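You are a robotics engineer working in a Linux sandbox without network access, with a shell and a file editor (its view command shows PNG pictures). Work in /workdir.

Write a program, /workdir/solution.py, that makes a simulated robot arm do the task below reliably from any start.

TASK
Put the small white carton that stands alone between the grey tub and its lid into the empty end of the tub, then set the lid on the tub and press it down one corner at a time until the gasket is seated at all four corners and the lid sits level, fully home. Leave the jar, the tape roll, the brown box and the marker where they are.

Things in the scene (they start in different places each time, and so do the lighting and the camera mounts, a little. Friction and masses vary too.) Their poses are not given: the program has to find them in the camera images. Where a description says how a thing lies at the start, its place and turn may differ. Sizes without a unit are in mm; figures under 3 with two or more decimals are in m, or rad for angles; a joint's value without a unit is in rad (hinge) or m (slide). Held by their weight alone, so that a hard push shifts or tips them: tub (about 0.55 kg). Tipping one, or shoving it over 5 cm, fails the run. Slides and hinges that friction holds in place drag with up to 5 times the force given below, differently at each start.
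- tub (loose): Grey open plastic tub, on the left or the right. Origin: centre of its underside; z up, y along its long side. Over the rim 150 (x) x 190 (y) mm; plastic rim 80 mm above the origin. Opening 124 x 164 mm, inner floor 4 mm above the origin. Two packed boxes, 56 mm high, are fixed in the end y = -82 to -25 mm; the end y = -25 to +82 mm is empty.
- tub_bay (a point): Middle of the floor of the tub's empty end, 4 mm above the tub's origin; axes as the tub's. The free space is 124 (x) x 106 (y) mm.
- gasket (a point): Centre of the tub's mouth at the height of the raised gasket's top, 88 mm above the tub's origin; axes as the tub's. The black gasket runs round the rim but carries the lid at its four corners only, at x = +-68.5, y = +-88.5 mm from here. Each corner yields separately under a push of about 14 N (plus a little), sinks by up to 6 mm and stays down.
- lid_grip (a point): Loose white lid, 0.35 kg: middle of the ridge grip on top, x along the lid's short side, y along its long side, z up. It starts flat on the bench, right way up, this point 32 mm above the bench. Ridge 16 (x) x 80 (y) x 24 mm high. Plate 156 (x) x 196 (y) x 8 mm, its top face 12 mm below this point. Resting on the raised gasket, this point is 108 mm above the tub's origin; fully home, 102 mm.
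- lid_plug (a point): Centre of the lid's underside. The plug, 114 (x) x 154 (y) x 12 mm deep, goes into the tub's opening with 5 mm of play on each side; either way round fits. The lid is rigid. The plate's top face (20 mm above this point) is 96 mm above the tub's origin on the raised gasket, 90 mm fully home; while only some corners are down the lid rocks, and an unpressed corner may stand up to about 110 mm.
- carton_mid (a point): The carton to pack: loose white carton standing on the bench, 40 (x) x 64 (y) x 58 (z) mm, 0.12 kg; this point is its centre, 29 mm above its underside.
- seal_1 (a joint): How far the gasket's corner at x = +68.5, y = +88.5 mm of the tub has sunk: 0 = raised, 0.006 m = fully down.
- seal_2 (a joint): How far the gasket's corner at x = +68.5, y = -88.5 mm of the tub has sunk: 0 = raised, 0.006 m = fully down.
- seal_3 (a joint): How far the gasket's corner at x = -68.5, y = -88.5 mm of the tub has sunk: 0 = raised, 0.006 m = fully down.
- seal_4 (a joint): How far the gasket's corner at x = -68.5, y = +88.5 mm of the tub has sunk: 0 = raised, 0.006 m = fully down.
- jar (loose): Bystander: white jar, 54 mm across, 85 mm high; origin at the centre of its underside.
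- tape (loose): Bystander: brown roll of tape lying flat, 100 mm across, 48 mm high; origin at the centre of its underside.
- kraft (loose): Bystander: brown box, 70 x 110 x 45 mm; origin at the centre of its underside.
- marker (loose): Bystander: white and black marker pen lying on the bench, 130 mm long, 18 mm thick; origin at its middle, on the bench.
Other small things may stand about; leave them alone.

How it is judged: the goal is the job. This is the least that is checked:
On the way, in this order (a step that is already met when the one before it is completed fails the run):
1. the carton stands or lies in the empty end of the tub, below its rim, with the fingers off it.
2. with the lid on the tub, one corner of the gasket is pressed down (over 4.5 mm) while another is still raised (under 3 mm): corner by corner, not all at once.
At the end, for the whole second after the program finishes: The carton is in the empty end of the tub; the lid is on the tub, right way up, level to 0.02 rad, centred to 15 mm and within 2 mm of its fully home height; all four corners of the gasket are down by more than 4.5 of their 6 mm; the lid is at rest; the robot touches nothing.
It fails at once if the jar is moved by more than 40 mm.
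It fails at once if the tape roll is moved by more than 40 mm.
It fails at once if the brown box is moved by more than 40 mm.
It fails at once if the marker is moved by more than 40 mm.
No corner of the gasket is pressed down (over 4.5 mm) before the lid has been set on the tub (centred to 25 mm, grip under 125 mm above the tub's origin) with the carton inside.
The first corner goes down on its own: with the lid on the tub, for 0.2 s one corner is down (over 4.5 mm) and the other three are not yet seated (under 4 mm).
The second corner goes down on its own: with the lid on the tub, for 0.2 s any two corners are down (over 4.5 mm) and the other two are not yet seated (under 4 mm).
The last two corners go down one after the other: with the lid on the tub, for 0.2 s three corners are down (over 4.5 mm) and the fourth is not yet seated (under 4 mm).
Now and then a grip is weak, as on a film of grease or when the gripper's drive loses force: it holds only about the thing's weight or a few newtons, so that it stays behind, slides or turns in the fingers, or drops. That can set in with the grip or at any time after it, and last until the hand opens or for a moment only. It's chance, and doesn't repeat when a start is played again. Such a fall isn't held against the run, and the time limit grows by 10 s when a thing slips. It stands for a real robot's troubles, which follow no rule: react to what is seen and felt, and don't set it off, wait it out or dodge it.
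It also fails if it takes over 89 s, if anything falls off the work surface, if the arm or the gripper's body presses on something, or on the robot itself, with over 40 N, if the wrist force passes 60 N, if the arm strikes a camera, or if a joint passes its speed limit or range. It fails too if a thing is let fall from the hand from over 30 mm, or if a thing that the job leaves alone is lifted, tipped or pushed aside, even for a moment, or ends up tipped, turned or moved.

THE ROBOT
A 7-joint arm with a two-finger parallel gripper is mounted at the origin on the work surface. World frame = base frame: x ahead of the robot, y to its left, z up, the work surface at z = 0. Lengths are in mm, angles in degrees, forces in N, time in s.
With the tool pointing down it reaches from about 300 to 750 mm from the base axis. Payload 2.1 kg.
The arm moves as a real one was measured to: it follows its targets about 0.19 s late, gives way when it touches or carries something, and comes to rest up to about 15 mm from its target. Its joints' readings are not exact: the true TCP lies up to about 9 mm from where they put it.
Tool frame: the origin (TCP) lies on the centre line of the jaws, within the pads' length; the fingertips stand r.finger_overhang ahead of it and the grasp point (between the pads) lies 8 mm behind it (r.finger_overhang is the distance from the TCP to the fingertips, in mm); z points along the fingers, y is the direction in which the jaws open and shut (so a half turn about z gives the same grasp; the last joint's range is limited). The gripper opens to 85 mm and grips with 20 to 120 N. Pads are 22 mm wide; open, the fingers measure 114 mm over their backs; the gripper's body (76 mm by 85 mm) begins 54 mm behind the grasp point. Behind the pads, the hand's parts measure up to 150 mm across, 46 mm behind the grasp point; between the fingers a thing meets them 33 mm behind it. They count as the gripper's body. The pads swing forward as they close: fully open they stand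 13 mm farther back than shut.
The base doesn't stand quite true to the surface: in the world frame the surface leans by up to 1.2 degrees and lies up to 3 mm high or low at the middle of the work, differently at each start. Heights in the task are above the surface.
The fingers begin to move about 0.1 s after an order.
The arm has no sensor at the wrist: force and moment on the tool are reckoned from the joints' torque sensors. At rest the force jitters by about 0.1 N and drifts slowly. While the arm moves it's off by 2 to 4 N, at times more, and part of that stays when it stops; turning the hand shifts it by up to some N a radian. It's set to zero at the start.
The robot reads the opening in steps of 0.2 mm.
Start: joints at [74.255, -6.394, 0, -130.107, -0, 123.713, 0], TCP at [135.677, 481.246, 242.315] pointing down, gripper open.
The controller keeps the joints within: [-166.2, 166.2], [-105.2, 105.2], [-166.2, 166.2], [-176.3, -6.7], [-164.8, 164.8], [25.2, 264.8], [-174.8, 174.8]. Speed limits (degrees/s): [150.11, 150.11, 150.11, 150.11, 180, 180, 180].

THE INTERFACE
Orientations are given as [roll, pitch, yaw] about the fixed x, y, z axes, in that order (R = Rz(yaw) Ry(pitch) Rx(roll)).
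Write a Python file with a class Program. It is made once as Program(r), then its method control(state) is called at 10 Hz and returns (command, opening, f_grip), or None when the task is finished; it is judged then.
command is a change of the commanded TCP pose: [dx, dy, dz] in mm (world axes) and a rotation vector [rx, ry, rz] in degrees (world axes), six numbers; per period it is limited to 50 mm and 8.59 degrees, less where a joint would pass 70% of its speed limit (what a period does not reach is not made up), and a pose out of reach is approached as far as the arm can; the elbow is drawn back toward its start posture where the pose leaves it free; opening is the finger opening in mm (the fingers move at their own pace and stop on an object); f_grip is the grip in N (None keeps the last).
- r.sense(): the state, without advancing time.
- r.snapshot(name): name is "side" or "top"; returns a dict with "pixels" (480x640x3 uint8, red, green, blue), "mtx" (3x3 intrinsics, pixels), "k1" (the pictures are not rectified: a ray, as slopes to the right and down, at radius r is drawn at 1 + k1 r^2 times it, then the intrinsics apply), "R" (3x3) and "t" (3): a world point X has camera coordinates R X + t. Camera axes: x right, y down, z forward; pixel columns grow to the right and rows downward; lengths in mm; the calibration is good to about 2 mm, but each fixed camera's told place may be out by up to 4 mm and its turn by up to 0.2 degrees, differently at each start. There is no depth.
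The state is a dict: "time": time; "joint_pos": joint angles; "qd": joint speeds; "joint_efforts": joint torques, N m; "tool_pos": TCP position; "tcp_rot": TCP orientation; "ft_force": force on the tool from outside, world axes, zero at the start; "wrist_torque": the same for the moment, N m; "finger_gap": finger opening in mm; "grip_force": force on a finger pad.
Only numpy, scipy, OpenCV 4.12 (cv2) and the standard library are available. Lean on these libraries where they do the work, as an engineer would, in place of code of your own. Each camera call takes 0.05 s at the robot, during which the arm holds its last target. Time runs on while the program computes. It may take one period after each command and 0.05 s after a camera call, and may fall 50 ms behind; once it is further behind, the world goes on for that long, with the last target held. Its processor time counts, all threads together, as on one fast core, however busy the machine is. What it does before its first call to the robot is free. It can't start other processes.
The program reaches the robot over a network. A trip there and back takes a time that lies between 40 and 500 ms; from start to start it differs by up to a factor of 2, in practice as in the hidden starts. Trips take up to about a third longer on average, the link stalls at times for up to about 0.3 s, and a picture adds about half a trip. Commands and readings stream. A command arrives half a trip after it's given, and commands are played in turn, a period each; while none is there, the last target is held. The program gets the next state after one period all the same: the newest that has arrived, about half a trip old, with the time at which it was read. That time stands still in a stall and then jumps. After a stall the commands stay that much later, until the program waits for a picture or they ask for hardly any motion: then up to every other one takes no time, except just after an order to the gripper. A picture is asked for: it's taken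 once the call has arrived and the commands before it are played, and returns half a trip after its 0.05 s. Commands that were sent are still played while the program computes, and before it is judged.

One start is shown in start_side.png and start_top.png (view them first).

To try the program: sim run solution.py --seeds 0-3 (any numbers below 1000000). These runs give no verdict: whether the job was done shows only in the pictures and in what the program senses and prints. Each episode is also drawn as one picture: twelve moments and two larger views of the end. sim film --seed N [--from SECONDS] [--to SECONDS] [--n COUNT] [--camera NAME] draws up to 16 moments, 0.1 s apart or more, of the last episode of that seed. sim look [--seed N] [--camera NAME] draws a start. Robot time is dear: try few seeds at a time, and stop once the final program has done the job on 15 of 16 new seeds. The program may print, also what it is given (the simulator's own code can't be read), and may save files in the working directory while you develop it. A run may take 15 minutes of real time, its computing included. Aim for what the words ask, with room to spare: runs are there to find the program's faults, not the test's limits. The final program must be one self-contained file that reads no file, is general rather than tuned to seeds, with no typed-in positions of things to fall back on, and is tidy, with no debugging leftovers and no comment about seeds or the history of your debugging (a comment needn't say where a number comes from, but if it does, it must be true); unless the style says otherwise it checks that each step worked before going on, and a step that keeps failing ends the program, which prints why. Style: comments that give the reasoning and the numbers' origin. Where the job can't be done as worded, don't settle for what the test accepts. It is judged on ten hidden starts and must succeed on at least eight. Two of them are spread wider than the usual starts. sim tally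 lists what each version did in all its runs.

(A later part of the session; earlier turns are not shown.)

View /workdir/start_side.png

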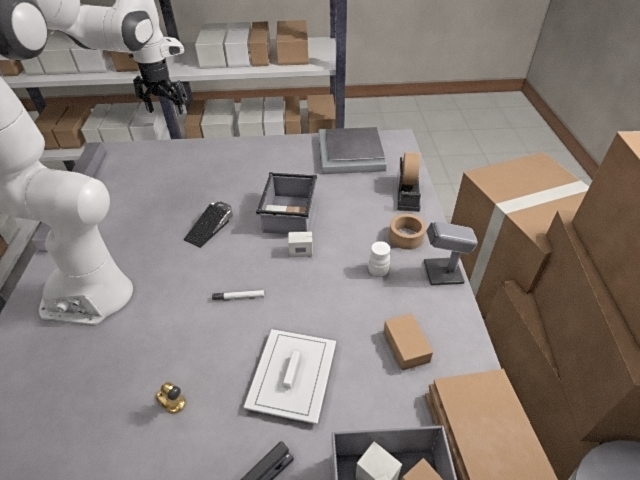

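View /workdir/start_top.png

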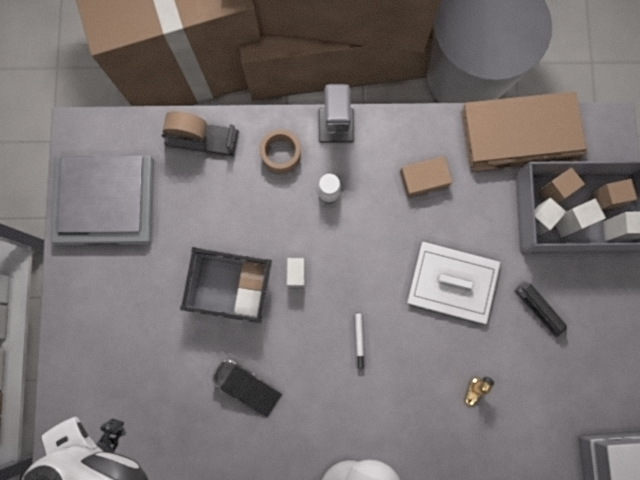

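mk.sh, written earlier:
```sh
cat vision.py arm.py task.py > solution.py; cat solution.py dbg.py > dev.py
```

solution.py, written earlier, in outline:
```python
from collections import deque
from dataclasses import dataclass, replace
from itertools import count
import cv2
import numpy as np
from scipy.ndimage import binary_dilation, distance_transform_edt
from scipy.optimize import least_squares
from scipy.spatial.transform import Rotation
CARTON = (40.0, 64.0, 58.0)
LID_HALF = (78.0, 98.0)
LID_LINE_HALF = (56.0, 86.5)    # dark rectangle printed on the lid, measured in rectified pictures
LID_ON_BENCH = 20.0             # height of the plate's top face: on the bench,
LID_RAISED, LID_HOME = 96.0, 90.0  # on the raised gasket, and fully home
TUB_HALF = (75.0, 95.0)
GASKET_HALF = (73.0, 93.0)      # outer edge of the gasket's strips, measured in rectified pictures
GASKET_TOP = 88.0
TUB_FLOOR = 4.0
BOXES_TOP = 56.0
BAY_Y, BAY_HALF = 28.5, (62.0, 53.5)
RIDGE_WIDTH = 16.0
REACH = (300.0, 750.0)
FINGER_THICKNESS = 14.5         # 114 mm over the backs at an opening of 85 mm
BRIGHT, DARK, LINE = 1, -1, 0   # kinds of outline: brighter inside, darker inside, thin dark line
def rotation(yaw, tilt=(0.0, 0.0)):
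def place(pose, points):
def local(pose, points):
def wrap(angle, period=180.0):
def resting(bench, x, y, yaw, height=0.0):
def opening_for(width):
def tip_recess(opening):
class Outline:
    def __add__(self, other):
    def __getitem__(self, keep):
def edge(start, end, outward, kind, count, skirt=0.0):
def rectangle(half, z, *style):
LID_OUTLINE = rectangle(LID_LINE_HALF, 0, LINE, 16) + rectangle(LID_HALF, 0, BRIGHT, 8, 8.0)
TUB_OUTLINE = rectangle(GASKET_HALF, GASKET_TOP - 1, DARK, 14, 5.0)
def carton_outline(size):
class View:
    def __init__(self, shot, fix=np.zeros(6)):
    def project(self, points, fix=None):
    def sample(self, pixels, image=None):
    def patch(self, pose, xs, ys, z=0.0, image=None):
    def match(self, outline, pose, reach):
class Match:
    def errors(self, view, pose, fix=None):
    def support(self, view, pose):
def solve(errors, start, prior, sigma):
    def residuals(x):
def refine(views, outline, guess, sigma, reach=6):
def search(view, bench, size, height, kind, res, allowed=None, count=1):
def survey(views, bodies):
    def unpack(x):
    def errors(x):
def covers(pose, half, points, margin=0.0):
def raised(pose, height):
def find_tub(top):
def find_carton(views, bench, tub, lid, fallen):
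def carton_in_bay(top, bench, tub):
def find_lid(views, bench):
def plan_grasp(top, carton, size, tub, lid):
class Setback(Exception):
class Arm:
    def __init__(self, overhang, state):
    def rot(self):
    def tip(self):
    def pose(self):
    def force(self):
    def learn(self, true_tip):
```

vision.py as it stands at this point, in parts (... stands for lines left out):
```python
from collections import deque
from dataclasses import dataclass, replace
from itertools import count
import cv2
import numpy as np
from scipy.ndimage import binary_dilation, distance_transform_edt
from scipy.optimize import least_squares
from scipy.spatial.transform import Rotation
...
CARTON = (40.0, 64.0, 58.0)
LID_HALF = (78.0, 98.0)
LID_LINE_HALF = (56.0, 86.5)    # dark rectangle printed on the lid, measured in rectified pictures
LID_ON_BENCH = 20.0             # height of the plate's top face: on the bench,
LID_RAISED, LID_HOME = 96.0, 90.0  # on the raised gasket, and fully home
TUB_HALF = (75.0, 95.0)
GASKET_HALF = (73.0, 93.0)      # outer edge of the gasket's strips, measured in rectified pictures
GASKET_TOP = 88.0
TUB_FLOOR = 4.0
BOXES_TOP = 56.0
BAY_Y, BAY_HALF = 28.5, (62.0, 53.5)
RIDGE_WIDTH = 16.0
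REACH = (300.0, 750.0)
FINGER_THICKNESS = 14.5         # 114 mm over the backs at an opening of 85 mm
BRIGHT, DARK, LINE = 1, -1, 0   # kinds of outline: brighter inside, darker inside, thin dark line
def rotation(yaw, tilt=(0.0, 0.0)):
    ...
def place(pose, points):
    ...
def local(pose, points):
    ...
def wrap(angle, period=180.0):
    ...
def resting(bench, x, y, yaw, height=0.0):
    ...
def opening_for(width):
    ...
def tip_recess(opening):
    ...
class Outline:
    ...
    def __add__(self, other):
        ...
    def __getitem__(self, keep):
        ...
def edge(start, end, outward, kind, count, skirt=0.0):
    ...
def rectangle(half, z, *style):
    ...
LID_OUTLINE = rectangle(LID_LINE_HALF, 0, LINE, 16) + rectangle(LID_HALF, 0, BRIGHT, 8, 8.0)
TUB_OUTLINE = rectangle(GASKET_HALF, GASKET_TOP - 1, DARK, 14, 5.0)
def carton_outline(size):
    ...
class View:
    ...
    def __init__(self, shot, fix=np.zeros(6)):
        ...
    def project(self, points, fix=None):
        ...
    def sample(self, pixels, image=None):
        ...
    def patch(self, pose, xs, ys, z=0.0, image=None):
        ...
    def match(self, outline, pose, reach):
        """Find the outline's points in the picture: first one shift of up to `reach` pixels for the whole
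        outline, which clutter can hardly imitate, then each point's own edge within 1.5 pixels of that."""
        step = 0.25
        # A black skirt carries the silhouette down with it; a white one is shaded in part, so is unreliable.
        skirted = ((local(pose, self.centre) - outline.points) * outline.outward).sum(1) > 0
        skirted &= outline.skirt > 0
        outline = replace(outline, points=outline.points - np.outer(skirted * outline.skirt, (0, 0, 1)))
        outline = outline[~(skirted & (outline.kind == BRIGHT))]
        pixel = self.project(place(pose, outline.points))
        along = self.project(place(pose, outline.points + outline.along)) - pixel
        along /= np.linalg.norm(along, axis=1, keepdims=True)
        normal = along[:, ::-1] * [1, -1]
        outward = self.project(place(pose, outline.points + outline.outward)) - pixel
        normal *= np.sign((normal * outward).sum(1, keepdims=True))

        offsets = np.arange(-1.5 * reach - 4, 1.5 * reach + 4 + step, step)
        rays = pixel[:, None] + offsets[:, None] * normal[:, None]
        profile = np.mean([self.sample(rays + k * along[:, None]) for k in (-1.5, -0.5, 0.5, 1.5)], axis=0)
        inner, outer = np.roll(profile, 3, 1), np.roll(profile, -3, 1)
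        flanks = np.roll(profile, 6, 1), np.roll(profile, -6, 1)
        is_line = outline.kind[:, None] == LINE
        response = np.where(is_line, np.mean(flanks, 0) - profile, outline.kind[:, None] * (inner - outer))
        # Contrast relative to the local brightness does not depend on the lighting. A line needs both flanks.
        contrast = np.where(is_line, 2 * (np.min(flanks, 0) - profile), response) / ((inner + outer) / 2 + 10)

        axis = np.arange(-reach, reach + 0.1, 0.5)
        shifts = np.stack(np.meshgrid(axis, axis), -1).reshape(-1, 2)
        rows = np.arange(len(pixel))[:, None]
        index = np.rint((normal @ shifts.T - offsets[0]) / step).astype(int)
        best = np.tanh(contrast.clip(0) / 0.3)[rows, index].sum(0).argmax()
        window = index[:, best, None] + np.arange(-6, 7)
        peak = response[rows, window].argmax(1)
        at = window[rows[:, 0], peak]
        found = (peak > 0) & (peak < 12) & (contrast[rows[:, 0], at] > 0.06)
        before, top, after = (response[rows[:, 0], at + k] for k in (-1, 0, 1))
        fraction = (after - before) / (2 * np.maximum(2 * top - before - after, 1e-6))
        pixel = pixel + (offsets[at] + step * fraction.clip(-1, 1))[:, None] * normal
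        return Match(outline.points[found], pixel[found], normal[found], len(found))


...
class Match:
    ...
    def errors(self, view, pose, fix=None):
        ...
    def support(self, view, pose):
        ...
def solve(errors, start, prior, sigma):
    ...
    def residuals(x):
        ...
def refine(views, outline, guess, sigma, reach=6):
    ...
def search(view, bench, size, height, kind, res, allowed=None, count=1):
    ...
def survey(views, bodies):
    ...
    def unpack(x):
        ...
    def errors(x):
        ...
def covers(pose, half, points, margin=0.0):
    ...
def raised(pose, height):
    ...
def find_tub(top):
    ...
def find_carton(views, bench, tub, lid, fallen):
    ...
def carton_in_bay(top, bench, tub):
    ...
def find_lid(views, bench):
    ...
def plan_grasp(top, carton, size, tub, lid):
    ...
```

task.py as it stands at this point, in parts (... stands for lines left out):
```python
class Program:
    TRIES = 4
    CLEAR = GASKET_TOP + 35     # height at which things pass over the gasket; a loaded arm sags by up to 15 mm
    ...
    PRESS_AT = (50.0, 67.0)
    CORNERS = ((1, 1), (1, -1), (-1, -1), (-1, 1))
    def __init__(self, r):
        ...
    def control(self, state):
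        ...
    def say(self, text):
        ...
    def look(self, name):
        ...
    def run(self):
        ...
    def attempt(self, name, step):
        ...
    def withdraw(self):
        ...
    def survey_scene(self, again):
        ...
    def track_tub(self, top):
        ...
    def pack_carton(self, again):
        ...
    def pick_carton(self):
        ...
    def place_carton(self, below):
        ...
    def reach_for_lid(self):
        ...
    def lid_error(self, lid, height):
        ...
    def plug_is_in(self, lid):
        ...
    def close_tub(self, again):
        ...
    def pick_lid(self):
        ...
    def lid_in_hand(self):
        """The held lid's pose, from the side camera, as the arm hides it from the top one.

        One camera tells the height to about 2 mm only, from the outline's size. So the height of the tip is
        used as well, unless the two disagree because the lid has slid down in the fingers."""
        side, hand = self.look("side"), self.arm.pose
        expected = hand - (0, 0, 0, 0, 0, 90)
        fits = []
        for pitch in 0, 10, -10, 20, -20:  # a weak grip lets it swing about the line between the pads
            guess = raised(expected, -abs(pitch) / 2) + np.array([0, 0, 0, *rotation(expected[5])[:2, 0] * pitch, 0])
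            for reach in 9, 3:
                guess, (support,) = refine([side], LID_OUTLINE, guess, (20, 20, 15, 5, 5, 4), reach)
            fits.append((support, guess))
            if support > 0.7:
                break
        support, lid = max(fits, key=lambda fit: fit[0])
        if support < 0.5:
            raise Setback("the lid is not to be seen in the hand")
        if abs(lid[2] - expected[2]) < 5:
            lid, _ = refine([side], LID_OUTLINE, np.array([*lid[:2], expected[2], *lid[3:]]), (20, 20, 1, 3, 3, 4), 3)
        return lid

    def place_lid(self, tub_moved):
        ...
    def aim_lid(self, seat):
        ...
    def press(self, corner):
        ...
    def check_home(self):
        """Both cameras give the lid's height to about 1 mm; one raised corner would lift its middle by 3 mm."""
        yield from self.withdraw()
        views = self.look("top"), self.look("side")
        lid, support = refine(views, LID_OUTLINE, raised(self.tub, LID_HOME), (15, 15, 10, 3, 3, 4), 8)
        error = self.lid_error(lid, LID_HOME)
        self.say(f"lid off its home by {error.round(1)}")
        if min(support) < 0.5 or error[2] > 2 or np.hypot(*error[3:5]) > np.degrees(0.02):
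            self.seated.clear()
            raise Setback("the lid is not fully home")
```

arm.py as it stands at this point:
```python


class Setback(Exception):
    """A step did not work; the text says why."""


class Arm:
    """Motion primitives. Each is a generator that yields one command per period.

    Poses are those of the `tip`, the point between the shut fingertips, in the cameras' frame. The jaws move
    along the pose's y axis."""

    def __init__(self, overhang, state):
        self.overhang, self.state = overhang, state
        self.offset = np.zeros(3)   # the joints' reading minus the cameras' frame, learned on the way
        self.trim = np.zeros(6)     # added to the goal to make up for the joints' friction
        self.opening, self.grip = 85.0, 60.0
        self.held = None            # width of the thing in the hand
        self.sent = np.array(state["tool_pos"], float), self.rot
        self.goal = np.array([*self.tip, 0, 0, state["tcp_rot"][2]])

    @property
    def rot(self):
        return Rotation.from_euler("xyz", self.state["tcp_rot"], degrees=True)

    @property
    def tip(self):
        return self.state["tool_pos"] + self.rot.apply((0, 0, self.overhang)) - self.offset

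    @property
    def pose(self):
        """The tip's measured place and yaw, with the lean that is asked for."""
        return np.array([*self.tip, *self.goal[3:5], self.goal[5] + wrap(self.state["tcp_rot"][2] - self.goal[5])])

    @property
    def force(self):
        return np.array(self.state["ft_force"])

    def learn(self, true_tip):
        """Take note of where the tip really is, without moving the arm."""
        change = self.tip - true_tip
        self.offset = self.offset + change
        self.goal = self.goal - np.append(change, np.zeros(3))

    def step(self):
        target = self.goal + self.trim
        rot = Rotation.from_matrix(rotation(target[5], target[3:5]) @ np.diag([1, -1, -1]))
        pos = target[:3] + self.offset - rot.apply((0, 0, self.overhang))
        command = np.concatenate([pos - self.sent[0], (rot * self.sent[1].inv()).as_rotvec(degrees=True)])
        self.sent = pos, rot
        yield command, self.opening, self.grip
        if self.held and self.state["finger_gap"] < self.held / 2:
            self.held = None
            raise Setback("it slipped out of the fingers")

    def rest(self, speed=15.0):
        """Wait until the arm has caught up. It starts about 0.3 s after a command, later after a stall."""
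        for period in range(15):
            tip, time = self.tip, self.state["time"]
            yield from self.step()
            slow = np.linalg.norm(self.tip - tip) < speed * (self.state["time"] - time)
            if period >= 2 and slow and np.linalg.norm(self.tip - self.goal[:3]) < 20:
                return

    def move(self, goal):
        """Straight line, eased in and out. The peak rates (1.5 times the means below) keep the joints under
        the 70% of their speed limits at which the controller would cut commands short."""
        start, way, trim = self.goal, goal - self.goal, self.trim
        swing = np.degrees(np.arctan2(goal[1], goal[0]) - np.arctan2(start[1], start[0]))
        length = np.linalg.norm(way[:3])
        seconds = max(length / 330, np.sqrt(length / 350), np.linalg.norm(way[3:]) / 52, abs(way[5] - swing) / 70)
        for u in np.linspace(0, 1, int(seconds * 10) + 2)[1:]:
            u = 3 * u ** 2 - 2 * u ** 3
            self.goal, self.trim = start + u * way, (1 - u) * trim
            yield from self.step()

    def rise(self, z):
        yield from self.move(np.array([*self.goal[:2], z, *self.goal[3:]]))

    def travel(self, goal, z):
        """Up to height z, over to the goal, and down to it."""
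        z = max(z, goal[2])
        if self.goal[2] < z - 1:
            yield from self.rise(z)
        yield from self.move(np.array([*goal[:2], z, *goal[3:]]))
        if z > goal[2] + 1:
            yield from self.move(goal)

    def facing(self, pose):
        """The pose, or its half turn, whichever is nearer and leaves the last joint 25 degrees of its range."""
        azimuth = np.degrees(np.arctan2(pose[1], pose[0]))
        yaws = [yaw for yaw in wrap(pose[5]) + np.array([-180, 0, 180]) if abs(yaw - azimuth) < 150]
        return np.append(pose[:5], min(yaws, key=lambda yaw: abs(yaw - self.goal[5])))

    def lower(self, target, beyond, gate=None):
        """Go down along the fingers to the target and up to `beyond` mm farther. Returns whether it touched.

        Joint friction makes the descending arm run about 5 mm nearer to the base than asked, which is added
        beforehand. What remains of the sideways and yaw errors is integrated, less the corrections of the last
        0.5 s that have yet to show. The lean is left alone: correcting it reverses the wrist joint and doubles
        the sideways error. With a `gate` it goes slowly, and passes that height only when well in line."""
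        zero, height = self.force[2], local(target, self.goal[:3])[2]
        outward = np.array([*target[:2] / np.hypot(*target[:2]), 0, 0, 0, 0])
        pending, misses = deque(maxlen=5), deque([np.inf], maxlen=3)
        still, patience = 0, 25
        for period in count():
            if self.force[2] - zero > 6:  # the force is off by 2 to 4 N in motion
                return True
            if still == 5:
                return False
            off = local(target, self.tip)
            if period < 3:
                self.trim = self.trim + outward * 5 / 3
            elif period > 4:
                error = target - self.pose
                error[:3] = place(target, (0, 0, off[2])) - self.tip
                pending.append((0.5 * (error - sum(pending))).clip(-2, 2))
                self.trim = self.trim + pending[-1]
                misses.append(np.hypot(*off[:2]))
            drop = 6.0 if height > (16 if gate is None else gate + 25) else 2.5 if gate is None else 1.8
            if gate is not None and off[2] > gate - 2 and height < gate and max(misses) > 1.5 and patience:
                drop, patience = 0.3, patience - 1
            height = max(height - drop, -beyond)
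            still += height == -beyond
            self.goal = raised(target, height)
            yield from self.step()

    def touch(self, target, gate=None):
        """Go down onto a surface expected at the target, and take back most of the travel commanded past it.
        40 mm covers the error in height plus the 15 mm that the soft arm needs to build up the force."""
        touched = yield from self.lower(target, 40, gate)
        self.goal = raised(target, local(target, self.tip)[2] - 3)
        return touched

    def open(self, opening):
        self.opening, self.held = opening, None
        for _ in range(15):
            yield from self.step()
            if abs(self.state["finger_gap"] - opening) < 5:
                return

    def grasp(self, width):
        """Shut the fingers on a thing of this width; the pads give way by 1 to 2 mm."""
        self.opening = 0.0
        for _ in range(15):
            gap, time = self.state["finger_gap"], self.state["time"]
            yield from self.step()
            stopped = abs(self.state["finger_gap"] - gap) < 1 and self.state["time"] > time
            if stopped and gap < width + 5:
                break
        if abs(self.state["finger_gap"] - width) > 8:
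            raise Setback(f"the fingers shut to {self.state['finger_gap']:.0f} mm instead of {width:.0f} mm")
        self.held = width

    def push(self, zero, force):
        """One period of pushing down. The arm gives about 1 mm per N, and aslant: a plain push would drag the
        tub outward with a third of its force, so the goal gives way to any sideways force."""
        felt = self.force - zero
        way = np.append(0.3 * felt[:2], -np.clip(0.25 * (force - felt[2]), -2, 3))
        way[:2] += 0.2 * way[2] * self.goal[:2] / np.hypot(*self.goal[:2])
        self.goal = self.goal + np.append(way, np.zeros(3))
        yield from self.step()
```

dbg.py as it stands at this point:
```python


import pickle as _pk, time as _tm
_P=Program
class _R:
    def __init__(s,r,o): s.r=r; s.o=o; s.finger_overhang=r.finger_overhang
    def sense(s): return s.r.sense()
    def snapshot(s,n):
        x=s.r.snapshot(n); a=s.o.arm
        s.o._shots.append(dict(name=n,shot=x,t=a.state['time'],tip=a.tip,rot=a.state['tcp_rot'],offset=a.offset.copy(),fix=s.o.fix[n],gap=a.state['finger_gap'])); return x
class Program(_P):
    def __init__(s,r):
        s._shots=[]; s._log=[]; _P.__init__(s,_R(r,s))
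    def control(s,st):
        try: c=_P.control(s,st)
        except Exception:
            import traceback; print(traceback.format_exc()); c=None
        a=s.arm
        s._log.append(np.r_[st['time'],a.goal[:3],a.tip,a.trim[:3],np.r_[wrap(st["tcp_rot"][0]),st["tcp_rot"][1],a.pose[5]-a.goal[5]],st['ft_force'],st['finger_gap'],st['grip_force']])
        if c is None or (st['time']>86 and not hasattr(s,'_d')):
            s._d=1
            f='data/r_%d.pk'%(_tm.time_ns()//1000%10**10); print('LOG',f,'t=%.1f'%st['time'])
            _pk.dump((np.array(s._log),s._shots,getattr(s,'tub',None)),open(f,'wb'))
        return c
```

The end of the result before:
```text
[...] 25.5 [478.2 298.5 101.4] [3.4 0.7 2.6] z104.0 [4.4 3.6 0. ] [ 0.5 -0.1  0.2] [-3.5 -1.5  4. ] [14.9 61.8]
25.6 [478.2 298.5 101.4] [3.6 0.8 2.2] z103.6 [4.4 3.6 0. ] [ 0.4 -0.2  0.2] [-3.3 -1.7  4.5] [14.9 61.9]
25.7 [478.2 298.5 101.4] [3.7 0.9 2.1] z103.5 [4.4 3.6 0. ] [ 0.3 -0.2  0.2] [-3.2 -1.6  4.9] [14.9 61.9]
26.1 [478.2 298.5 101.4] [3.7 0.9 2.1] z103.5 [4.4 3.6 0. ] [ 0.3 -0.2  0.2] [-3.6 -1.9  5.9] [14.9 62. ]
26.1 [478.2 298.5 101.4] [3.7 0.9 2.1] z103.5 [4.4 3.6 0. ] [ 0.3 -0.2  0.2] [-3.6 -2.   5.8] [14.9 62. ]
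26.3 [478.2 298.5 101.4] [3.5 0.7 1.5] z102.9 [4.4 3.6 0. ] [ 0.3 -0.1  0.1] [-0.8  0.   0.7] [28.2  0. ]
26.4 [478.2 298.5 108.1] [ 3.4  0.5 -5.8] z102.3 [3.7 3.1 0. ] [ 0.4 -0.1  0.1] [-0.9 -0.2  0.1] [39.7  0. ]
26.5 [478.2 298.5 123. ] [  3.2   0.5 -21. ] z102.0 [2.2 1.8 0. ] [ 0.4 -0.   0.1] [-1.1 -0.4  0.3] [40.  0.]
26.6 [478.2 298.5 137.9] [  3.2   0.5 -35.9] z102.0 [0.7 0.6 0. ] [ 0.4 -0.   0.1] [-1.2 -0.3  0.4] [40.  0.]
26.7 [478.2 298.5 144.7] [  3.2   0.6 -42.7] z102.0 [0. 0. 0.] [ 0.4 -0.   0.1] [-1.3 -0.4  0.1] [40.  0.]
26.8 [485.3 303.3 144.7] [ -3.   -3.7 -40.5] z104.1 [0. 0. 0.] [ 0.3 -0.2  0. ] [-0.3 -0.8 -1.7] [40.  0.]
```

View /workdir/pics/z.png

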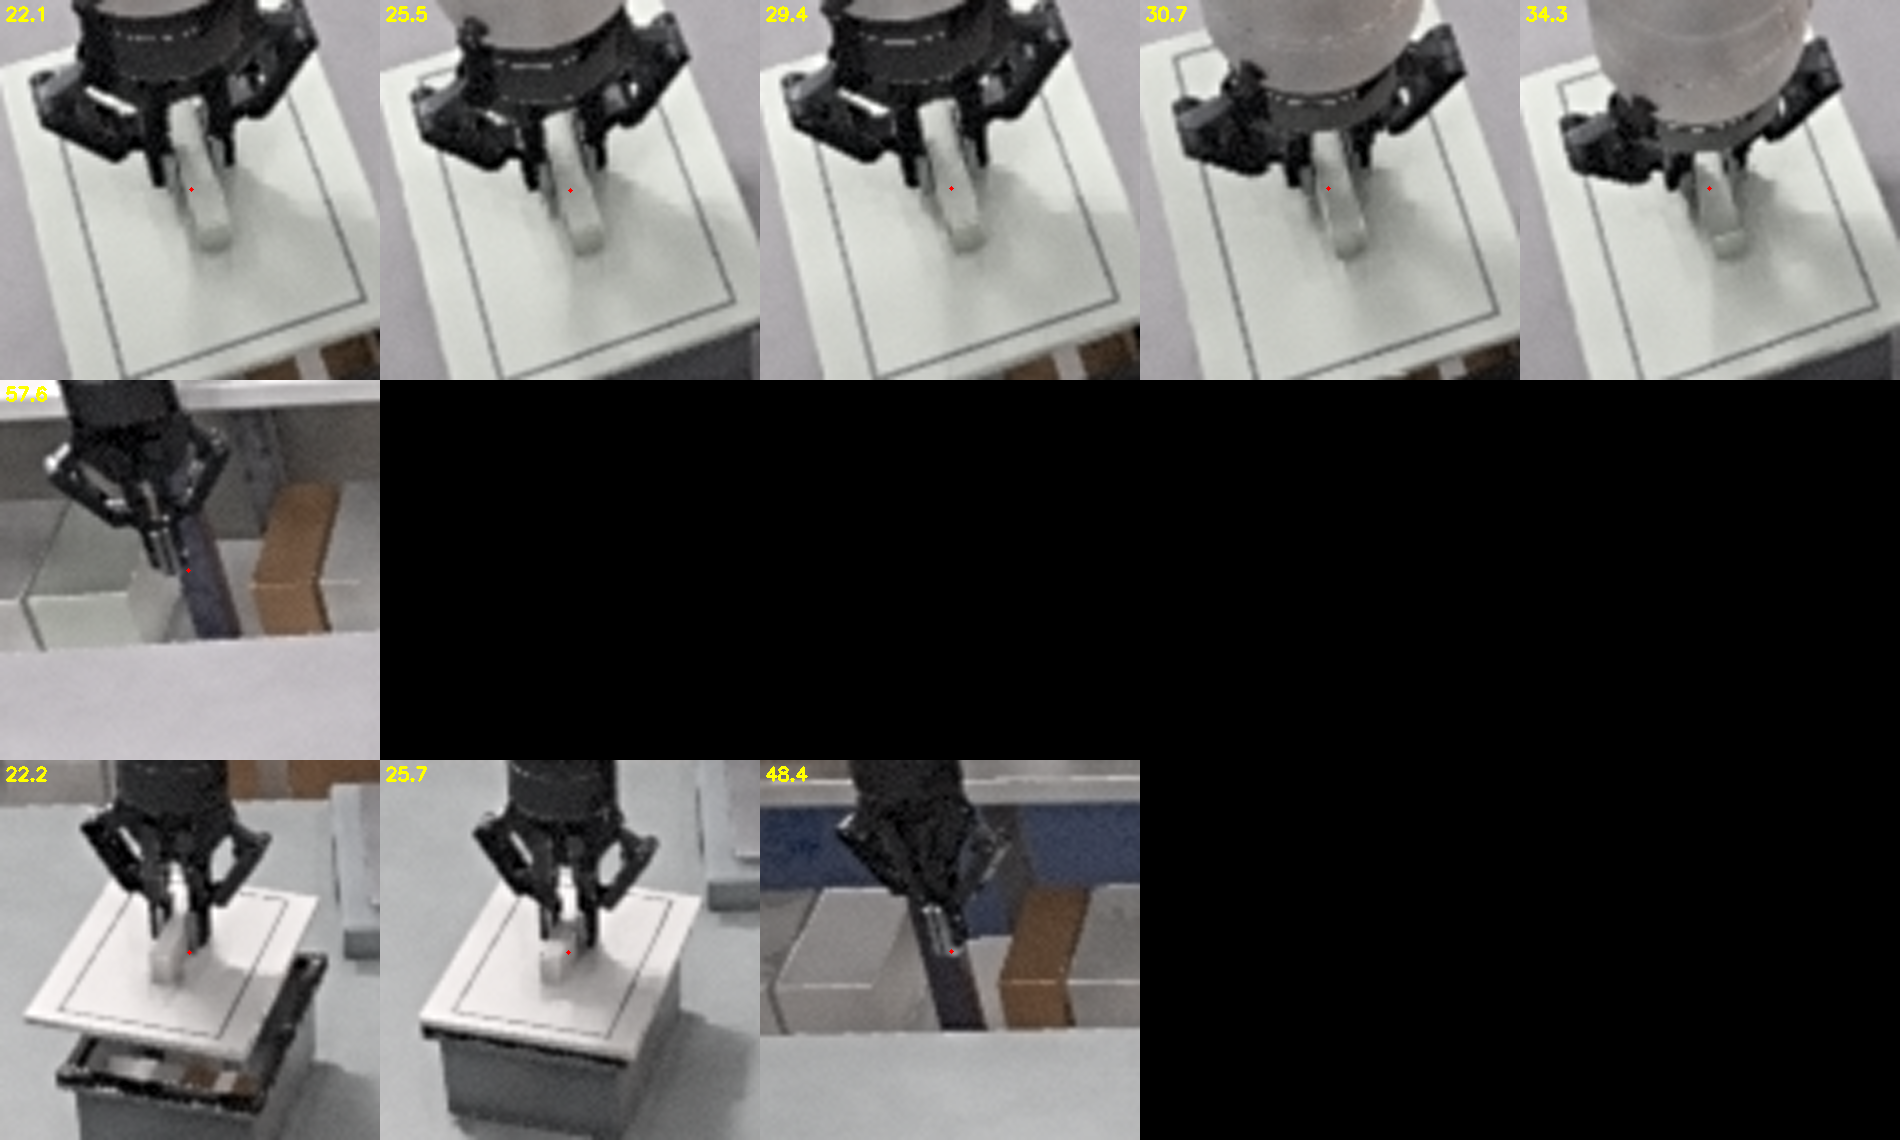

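```bash
cd /workdir; cat > t5.py <<'E'
import sys,pickle
from vision import *
np.set_printoptions(precision=1,suppress=True,linewidth=200)
ims=[]
for f in sys.argv[1:]:
    L,S,tub=pickle.load(open(f,'rb')); print(f,tub)
    for s in S[2:]:
        if s['name']!='side' or not 10<s['gap']<20: continue
        v=View(s['shot'],s['fix'])
        Rm=Rotation.from_euler('xyz',s['rot'],degrees=True).as_matrix()@np.diag([1,-1,-1]); e=Rotation.from_matrix(Rm).as_euler('zxy',degrees=True)
        g0=np.r_[s['tip'],e[1:],e[0]-90]; g=g0
        for reach in 9,3:
            g,su=refine([v],LID_OUTLINE,g,(20,20,15,5,5,4),reach); print('%.1f'%s['t'],g0-tub,g-g0,su)
        p,su=refine([v],LID_OUTLINE,g0,(20,20,1,1,1,4),9); print('   tight',p-g0,su)
        c=np.rint(v.project(g0[None,:3])[0]); Z=4
        im=cv2.resize(cv2.getRectSubPix(s['shot']['pixels'],(141,141),tuple(map(float,c))),None,fx=Z,fy=Z,interpolation=cv2.INTER_CUBIC)[:,:,::-1].copy()
        m=v.match(LID_OUTLINE,g,1)
        for u,er in zip(m.pixels,m.errors(v,g)): cv2.circle(im,tuple(np.rint((u-c+70.5)*Z).astype(int)),2,(0,0,255) if abs(er)<.5 else (255,0,0),-1)
        ims.append(im)
while len(ims)%3: ims.append(ims[0]*0)
cv2.imwrite('pics/z.png',np.vstack([np.hstack(ims[i:i+3]) for i in range(0,len(ims),3)]))
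E
python3 t5.py data/r_9531029646.pk data/r_9503535052.pk data/r_9190798155.pk
```

View /workdir/pics/z.png

```text
data/r_9531029646.pk [ 466.9 -288.4    0.5   -0.     0.9   15.2]
22.1 [ -4.    4.2 141.9  -0.3   0.5  -0. ] [ 2.4  5.3 -3.3 -0.8  1.1 -0.1] [np.float64(0.7613636363636364)]
22.1 [ -4.    4.2 141.9  -0.3   0.5  -0. ] [ 2.4  5.4 -3.6 -0.8  0.9 -0.1] [np.float64(0.75)]
   tight [ 2.7  3.9 -0.9 -0.8  0.8 -0.2] [np.float64(0.7613636363636364)]
25.5 [ 4.4 -2.9 96.6  1.2  1.   0.2] [-1.3  4.9 -3.2 -1.  -0.5  0.1] [np.float64(0.6625)]
25.5 [ 4.4 -2.9 96.6  1.2  1.   0.2] [-1.3  5.2 -3.7 -0.9 -0.7 -0. ] [np.float64(0.6818181818181818)]
   tight [-0.9  3.6 -0.8 -1.2 -0.4 -0. ] [np.float64(0.6704545454545454)]
29.4 [ -1.8   3.  140.8   0.1   0.1  -0.5] [-1.1  4.9 -4.  -2.   0.3  0. ] [np.float64(0.8068181818181818)]
29.4 [ -1.8   3.  140.8   0.1   0.1  -0.5] [-1.1  4.9 -3.8 -2.   0.3 -0. ] [np.float64(0.8068181818181818)]
   tight [-0.7  3.3 -1.  -2.   0.  -0.1] [np.float64(0.8181818181818182)]
30.7 [ -3.3   0.8 141.    9.5   4.1  -0.2] [ 0.2  5.8 -0.5  0.4  2.2  0.9] [np.float64(0.6125)]
30.7 [ -3.3   0.8 141.    9.5   4.1  -0.2] [ 0.3  5.8 -0.3  0.4  2.3  0.9] [np.float64(0.6125)]
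   tight [ 0.3  5.1 -0.6 -0.7  0.4  0.4] [np.float64(0.6125)]
34.3 [ 3.9 -2.6 98.  11.   4.7  0.7] [-0.6  2.9 -1.3 -7.1 -2.   0.3] [np.float64(0.5625)]
34.3 [ 3.9 -2.6 98.  11.   4.7  0.7] [ -0.1   1.6  -4.2 -10.7  -4.6  -0.3] [np.float64(0.6590909090909091)]
   tight [-1.2  5.6  0.2 -0.7 -0.2  0.8] [np.float64(0.55)]
data/r_9503535052.pk [477.  296.2   6.1   0.8   0.1 -16.6]
22.2 [ -3.3  -2.7 143.2   0.9   0.3  -0. ] [-7.1 -4.4  1.9 -1.2  1.  -0.1] [np.float64(0.85)]
22.2 [ -3.3  -2.7 143.2   0.9   0.3  -0. ] [-7.  -4.9  2.2 -1.1  0.9 -0.1] [np.float64(0.8625)]
   tight [-7.3 -1.7  0.1 -1.   1.  -0.2] [np.float64(0.8625)]
25.7 [ 4.9  3.1 97.5 -0.5  0.2  0.4] [-0.8 -1.6 -0.7 -0.   0.8 -0.3] [np.float64(0.8625)]
25.7 [ 4.9  3.1 97.5 -0.5  0.2  0.4] [-0.9 -2.8 -0.1 -0.2  0.8 -0.3] [np.float64(0.825)]
   tight [-0.8 -2.8  0.  -0.1  0.7 -0.3] [np.float64(0.85)]
data/r_9190798155.pk [566.4 171.6   1.7   0.8  -0.4 -13.8]
20.8 [ -5.2  -5.1 135.1   0.5   1.4  -1. ] [-2.9  0.4 -2.5 -0.5  0.5 -0.1] [np.float64(0.85)]
20.8 [ -5.2  -5.1 135.1   0.5   1.4  -1. ] [-2.9  0.7 -2.7 -0.5  0.5 -0.1] [np.float64(0.85)]
   tight [-3.  -2.3 -0.2 -0.7  0.2 -0.1] [np.float64(0.8625)]
23.3 [ 4.   2.3 97.9 -0.4  0.9  0.7] [-0.1 -2.  -1.3 -0.3 -0.3 -0.3] [np.float64(0.85)]
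23.3 [ 4.   2.3 97.9 -0.4  0.9  0.7] [-0.1 -2.  -1.3 -0.3 -0.3 -0.3] [np.float64(0.85)]
   tight [-0.2 -3.4 -0.2 -0.3 -0.3 -0.3] [np.float64(0.85)]
```

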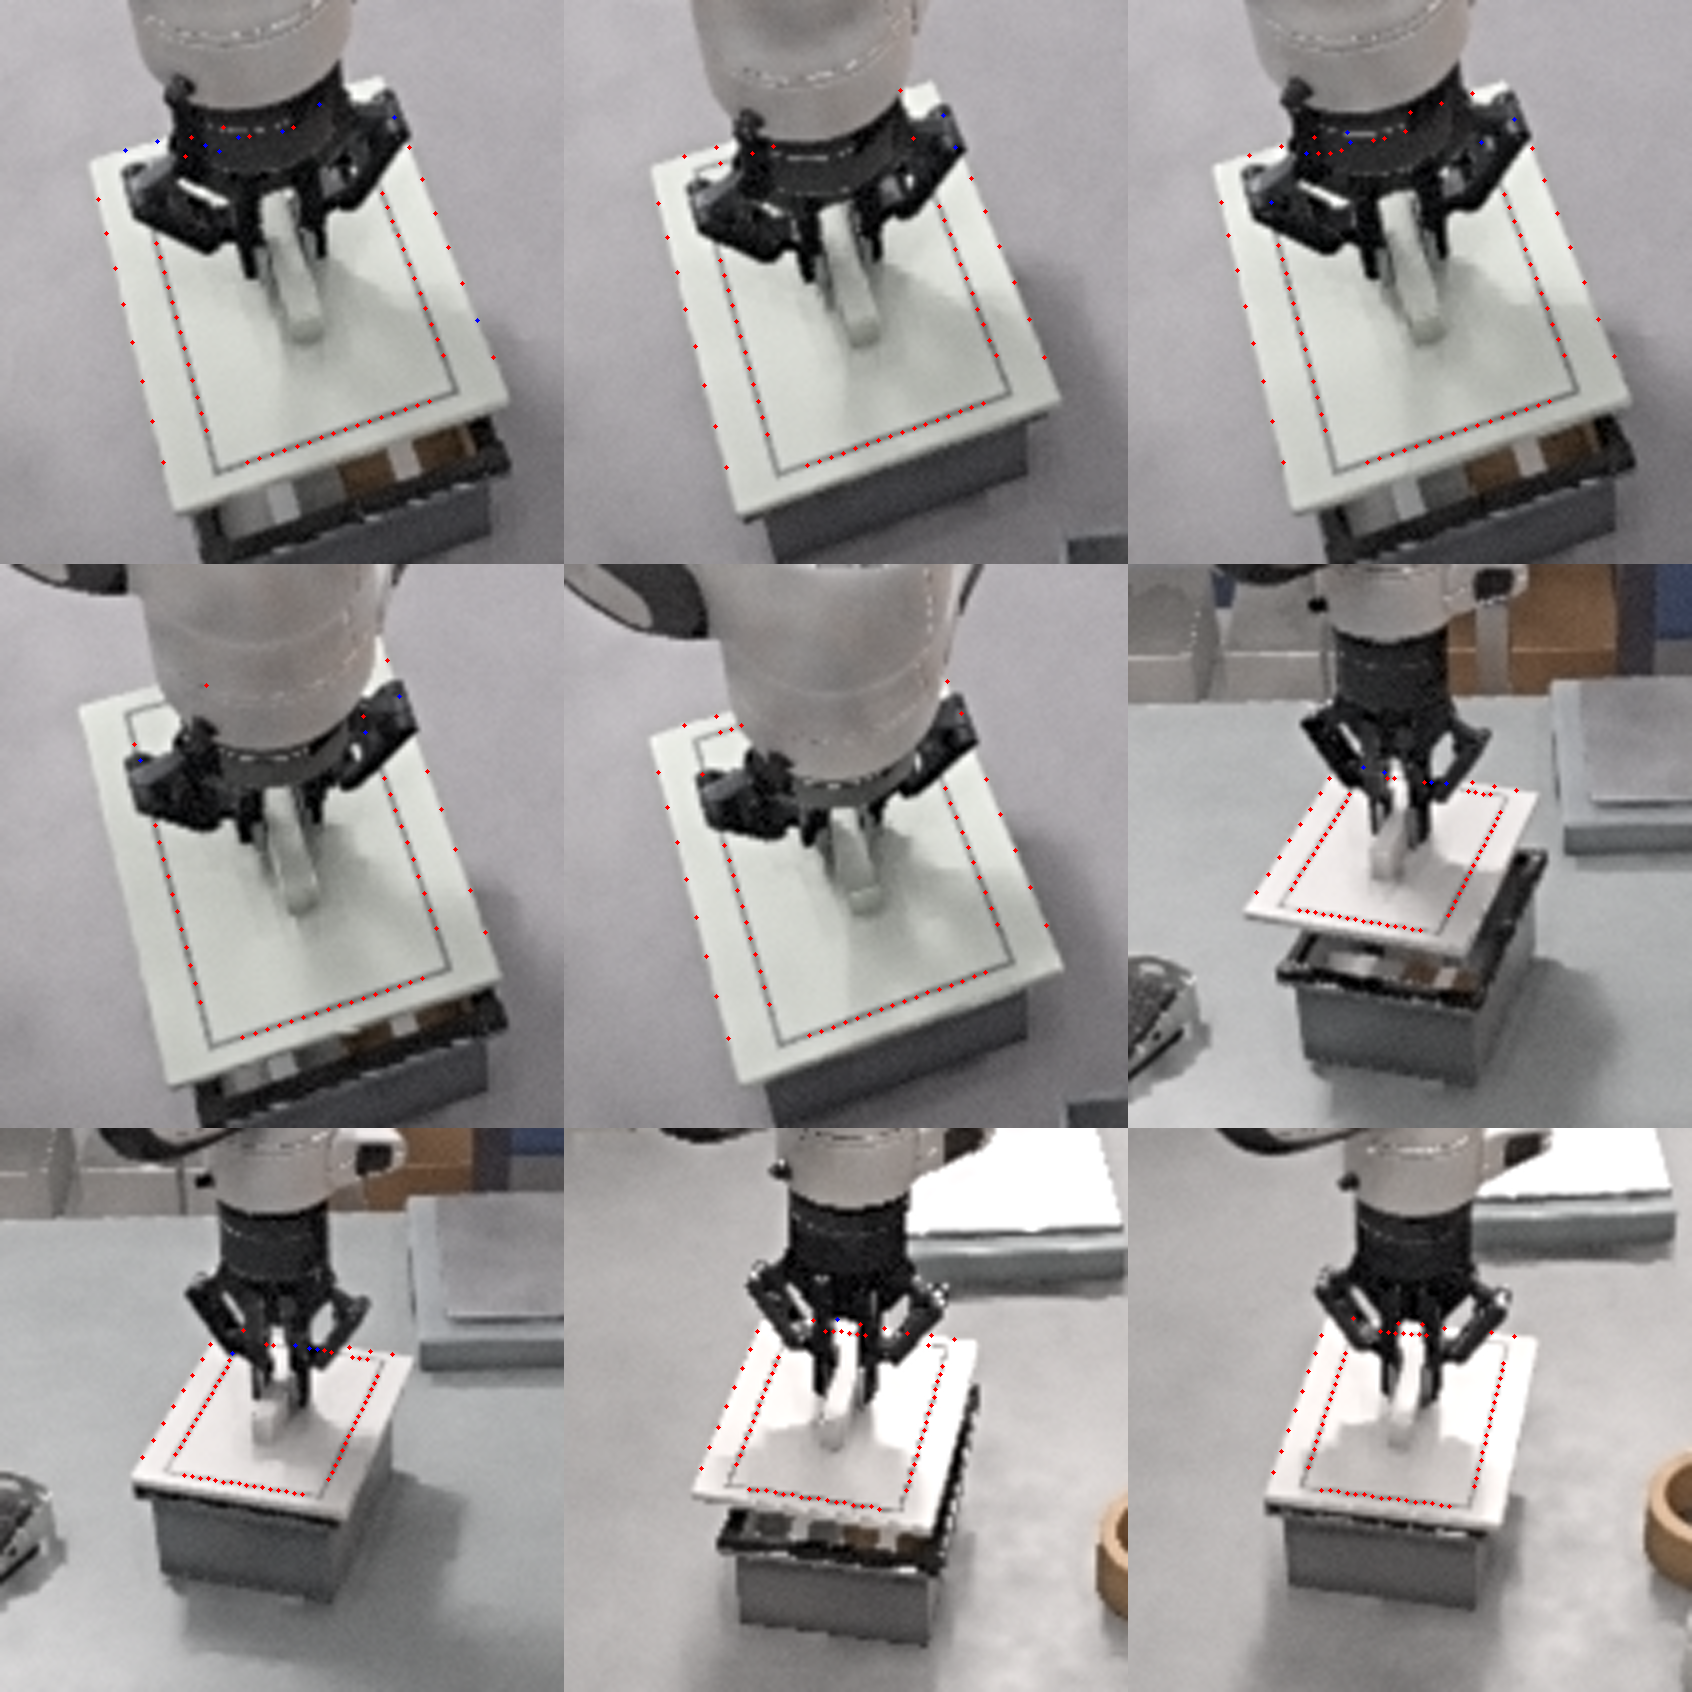

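```bash
cd /workdir; python3 - <<'E'
s=open('vision.py').read()
s=s.replace('''        before, top, after''','''        # White bodies stay brighter than half their lit level even in shadow; darker edges are the hand's.
        level = np.maximum(*flanks)[rows[:, 0], at]
        found &= (outline.kind == DARK) | (level > 0.5 * np.percentile(level, 75))
        before, top, after''')
open('vision.py','w').write(s)
s=open('task.py').read()
a=s.index("        expected = hand"); b=s.index("        if abs(lid[2] - expected")
s=s[:a]+'''        expected = hand - (0, 0, 0, 0, 0, 90)
        near_half = LID_OUTLINE[LID_OUTLINE.points @ local(expected, side.centre) > 0]  # the hand hides the rest
        for pitch in 0, 10, -10, 20, -20:  # a weak grip lets it swing about the line between the pads
            lid = raised(expected, -abs(pitch) / 2) + np.array([0, 0, 0, *rotation(expected[5])[:2, 0] * pitch, 0])
            for reach in 9, 3, 3:
                lid, _ = refine([side], LID_OUTLINE, lid, (20, 20, 15, 5, 5, 4), reach)
            if side.match(near_half, lid, 1).support(side, lid) > 0.8:
                break
        else:
            raise Setback("the lid is not to be seen in the hand")
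'''+s[b:]
s=s.replace('''        """Both cameras give the lid's height to about 1 mm; one raised corner would lift its middle by 3 mm."""''','''        """Two cameras give the lid's height to 2 mm and its lean to 0.4 degrees. One raised corner would tilt it by
        1.5 degrees or more (6 mm over the 224 mm diagonal), two opposite ones would lift it by 6 mm."""''').replace("error[2] > 2 or","error[2] > 3.5 or")
open('task.py','w').write(s)
s=open('arm.py').read()
s=s.replace("        self.goal = raised(target, local(target, self.tip)[2] - 3)\n","        self.goal, self.trim = raised(target, local(target, self.tip)[2] - 3), np.zeros(6)\n")
open('arm.py','w').write(s)
s=open('dbg.py').read()
s=s.replace("        if c is None or","""        if a.held and st['grip_force']<40 and not getattr(s,'_w',0): print('%.1f WEAK'%st['time'],st['grip_force'],st['finger_gap'])
        s._w=a.held and st['grip_force']<40
        if c is None or""")
s=s.replace("    def control(s,st):","""    def pick_carton(s):
        s.say('grasp %s w%d'%(s.grasp[0].round(),s.grasp[1])); b=yield from _P.pick_carton(s); s.say('below %.1f off %s'%(b,s.arm.offset.round(1))); return b
    def control(s,st):""")
open('dbg.py','w').write(s)
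E
sh mk.sh; cat > t6.py <<'E'
import sys,pickle,types
from solution import *
np.set_printoptions(precision=1,suppress=True,linewidth=200)
for f in sys.argv[1:]:
    L,S,tub=pickle.load(open(f,'rb')); print(f)
    for s in S[2:]:
        if s['name']!='side' or not 10<s['gap']<20: continue
        v=View(s['shot'],s['fix']); P=Program(None); P.look=lambda n:v
        P.arm=types.SimpleNamespace(pose=np.r_[s['tip'],tub[3:5],s['rot'][2]])
        try: l=P.lid_in_hand(); print('%.1f'%s['t'],l-P.arm.pose)
        except Setback as e: print(s['t'],e)
E
python3 t6.py data/r_9531029646.pk data/r_9503535052.pk data/r_9190798155.pk data/r_8*; sim run dev.py --seeds 3-5
```

```text
data/r_9531029646.pk
22.1 [  2.4   5.1  -0.9   0.6   0.5 -90.1]
25.5 [ -0.8   3.4  -0.7  -0.2   0.3 -90.1]
29.4 [ -0.8   3.4  -0.8  -1.7   0.1 -90. ]
30.7 [  0.8   4.   -8.    1.3   1.3 -89.8]
34.3 [  0.3  -0.5  -0.7  -0.5   0.7 -89.5]
data/r_9503535052.pk
22.2 [ -7.3  -1.7   0.   -0.1   1.5 -90.1]
25.7 [ -0.9  -3.1   0.   -0.9   0.9 -90.2]
data/r_9190798155.pk
20.8 [ -3.   -2.2  -0.2  -0.1   1.7 -90.1]
23.3 [ -0.1  -3.2  -0.1  -0.7   0.5 -90.3]
data/r_8188989732.pk
30.7 [  3.2   1.1 -12.    0.4  -0.6 -89.7]
32.6 [  2.5   1.9 -11.2  -0.1   0.5 -89.9]
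data/r_8191545786.pk
32.0 [ -6.3  -7.5 -17.7   0.6   0.8 -89.3]
35.1 [ -6.3  -5.4 -19.6   0.8   1.3 -89.1]
data/r_8196417563.pk
34.0 [ -5.4  -1.3  -7.2   0.    1.5 -90.3]
37.1 [ -7.2   0.9  -8.6   0.    1.3 -90.1]
38.9 [ -7.8  -0.1  -8.6  -0.3   1.5 -90.2]
seed 3: ran (51.91 s, 0.55 s of it while the program computed)
  peaks (forces smoothed over 0.04 s; joint_speed as a share of its limit): {'wrist_N': 28.02, 'joint_speed': 0.31}
  printed:
      0.8 s: grasp [520. -54.  56.   0.  -1. 169.] w40
      8.3 s: below 37.7 off [ 0.   0.  -2.6]
     17.0 s: the carton is in the tub
     22.4 s: in hand [  1.3   7.4  -0.8  -0.6   0.8 -90.1]
     26.1 s: lid set down, off by [ 4.5 -2.4 -1.2 -0.1 -0.4 -0.3]
     31.3 s: corner (1, 1): from 0.0 to -5.0 mm under 28 N
     36.1 s: corner (1, -1): from -0.3 to -6.0 mm under 26 N
     40.8 s: corner (-1, -1): from -1.0 to -6.2 mm under 27 N
     45.4 s: corner (-1, 1): from -0.7 to -6.8 mm under 26 N
     50.6 s: lid off its home by [11.7 -4.6  1.  -0.3  0.2 -1.3]
     50.6 s: done
    LOG data/r_9700264162.pk t=50.3
seed 4: ran (50.05 s, 0.65 s of it while the program computed)
  peaks (forces smoothed over 0.04 s; joint_speed as a share of its limit): {'wrist_N': 29.13, 'joint_speed': 0.64}
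  printed:
      1.0 s: grasp [644.  14.  58.  -0.   0. 150.] w40
      8.7 s: below 37.9 off [0.  0.  1.6]
     17.5 s: the carton is in the tub
     22.6 s: in hand [ -6.9   9.    0.    1.1   0.3 -90.1]
     26.0 s: lid set down, off by [ 3.4  0.   0.5 -0.1  0.6 -0. ]
     31.2 s: corner (1, 1): from 0.0 to -5.2 mm under 27 N
     35.9 s: corner (1, -1): from 0.4 to -5.4 mm under 27 N
     40.5 s: corner (-1, -1): from 0.3 to -4.7 mm under 27 N
     45.4 s: corner (-1, 1): from -0.2 to -6.1 mm under 27 N
     48.7 s: lid off its home by [ 7.3  0.1  1.  -0.1  0.6 -0.7]
     48.7 s: done
    LOG data/r_9699672440.pk t=48.3
seed 5: ran (51.31 s, 0.64 s of it while the program computed)
  peaks (forces smoothed over 0.04 s; joint_speed as a share of its limit): {'wrist_N': 28.05, 'joint_speed': 0.55}
  printed:
      1.0 s: grasp [558.  78.  58.   1.   0.  29.] w40
      8.3 s: below 37.8 off [-0.   0.  -1.2]
     16.5 s: the carton is in the tub
     22.5 s: in hand [  0.7   6.6  -0.7   0.6  -0.7 -90.1]
     26.1 s: lid set down, off by [ 4.7 -1.6  0.7  0.2 -0.2  0.2]
     31.4 s: corner (1, 1): from 0.0 to -5.5 mm under 28 N
     36.4 s: corner (1, -1): from 0.1 to -5.9 mm under 27 N
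     41.0 s: corner (-1, -1): from -0.9 to -6.1 mm under 27 N
     45.9 s: corner (-1, 1): from -1.1 to -7.2 mm under 26 N
     50.0 s: lid off its home by [10.8 -2.8  0.9 -0.1 -0.1 -0.4]
     50.0 s: done
    LOG data/r_9700311923.pk t=49.5
seed 3 drawn, picture: /workdir/pics/film_33_3.png
seed 4 drawn, picture: /workdir/pics/film_33_4.png
seed 5 drawn, picture: /workdir/pics/film_33_5.png
3 run
```

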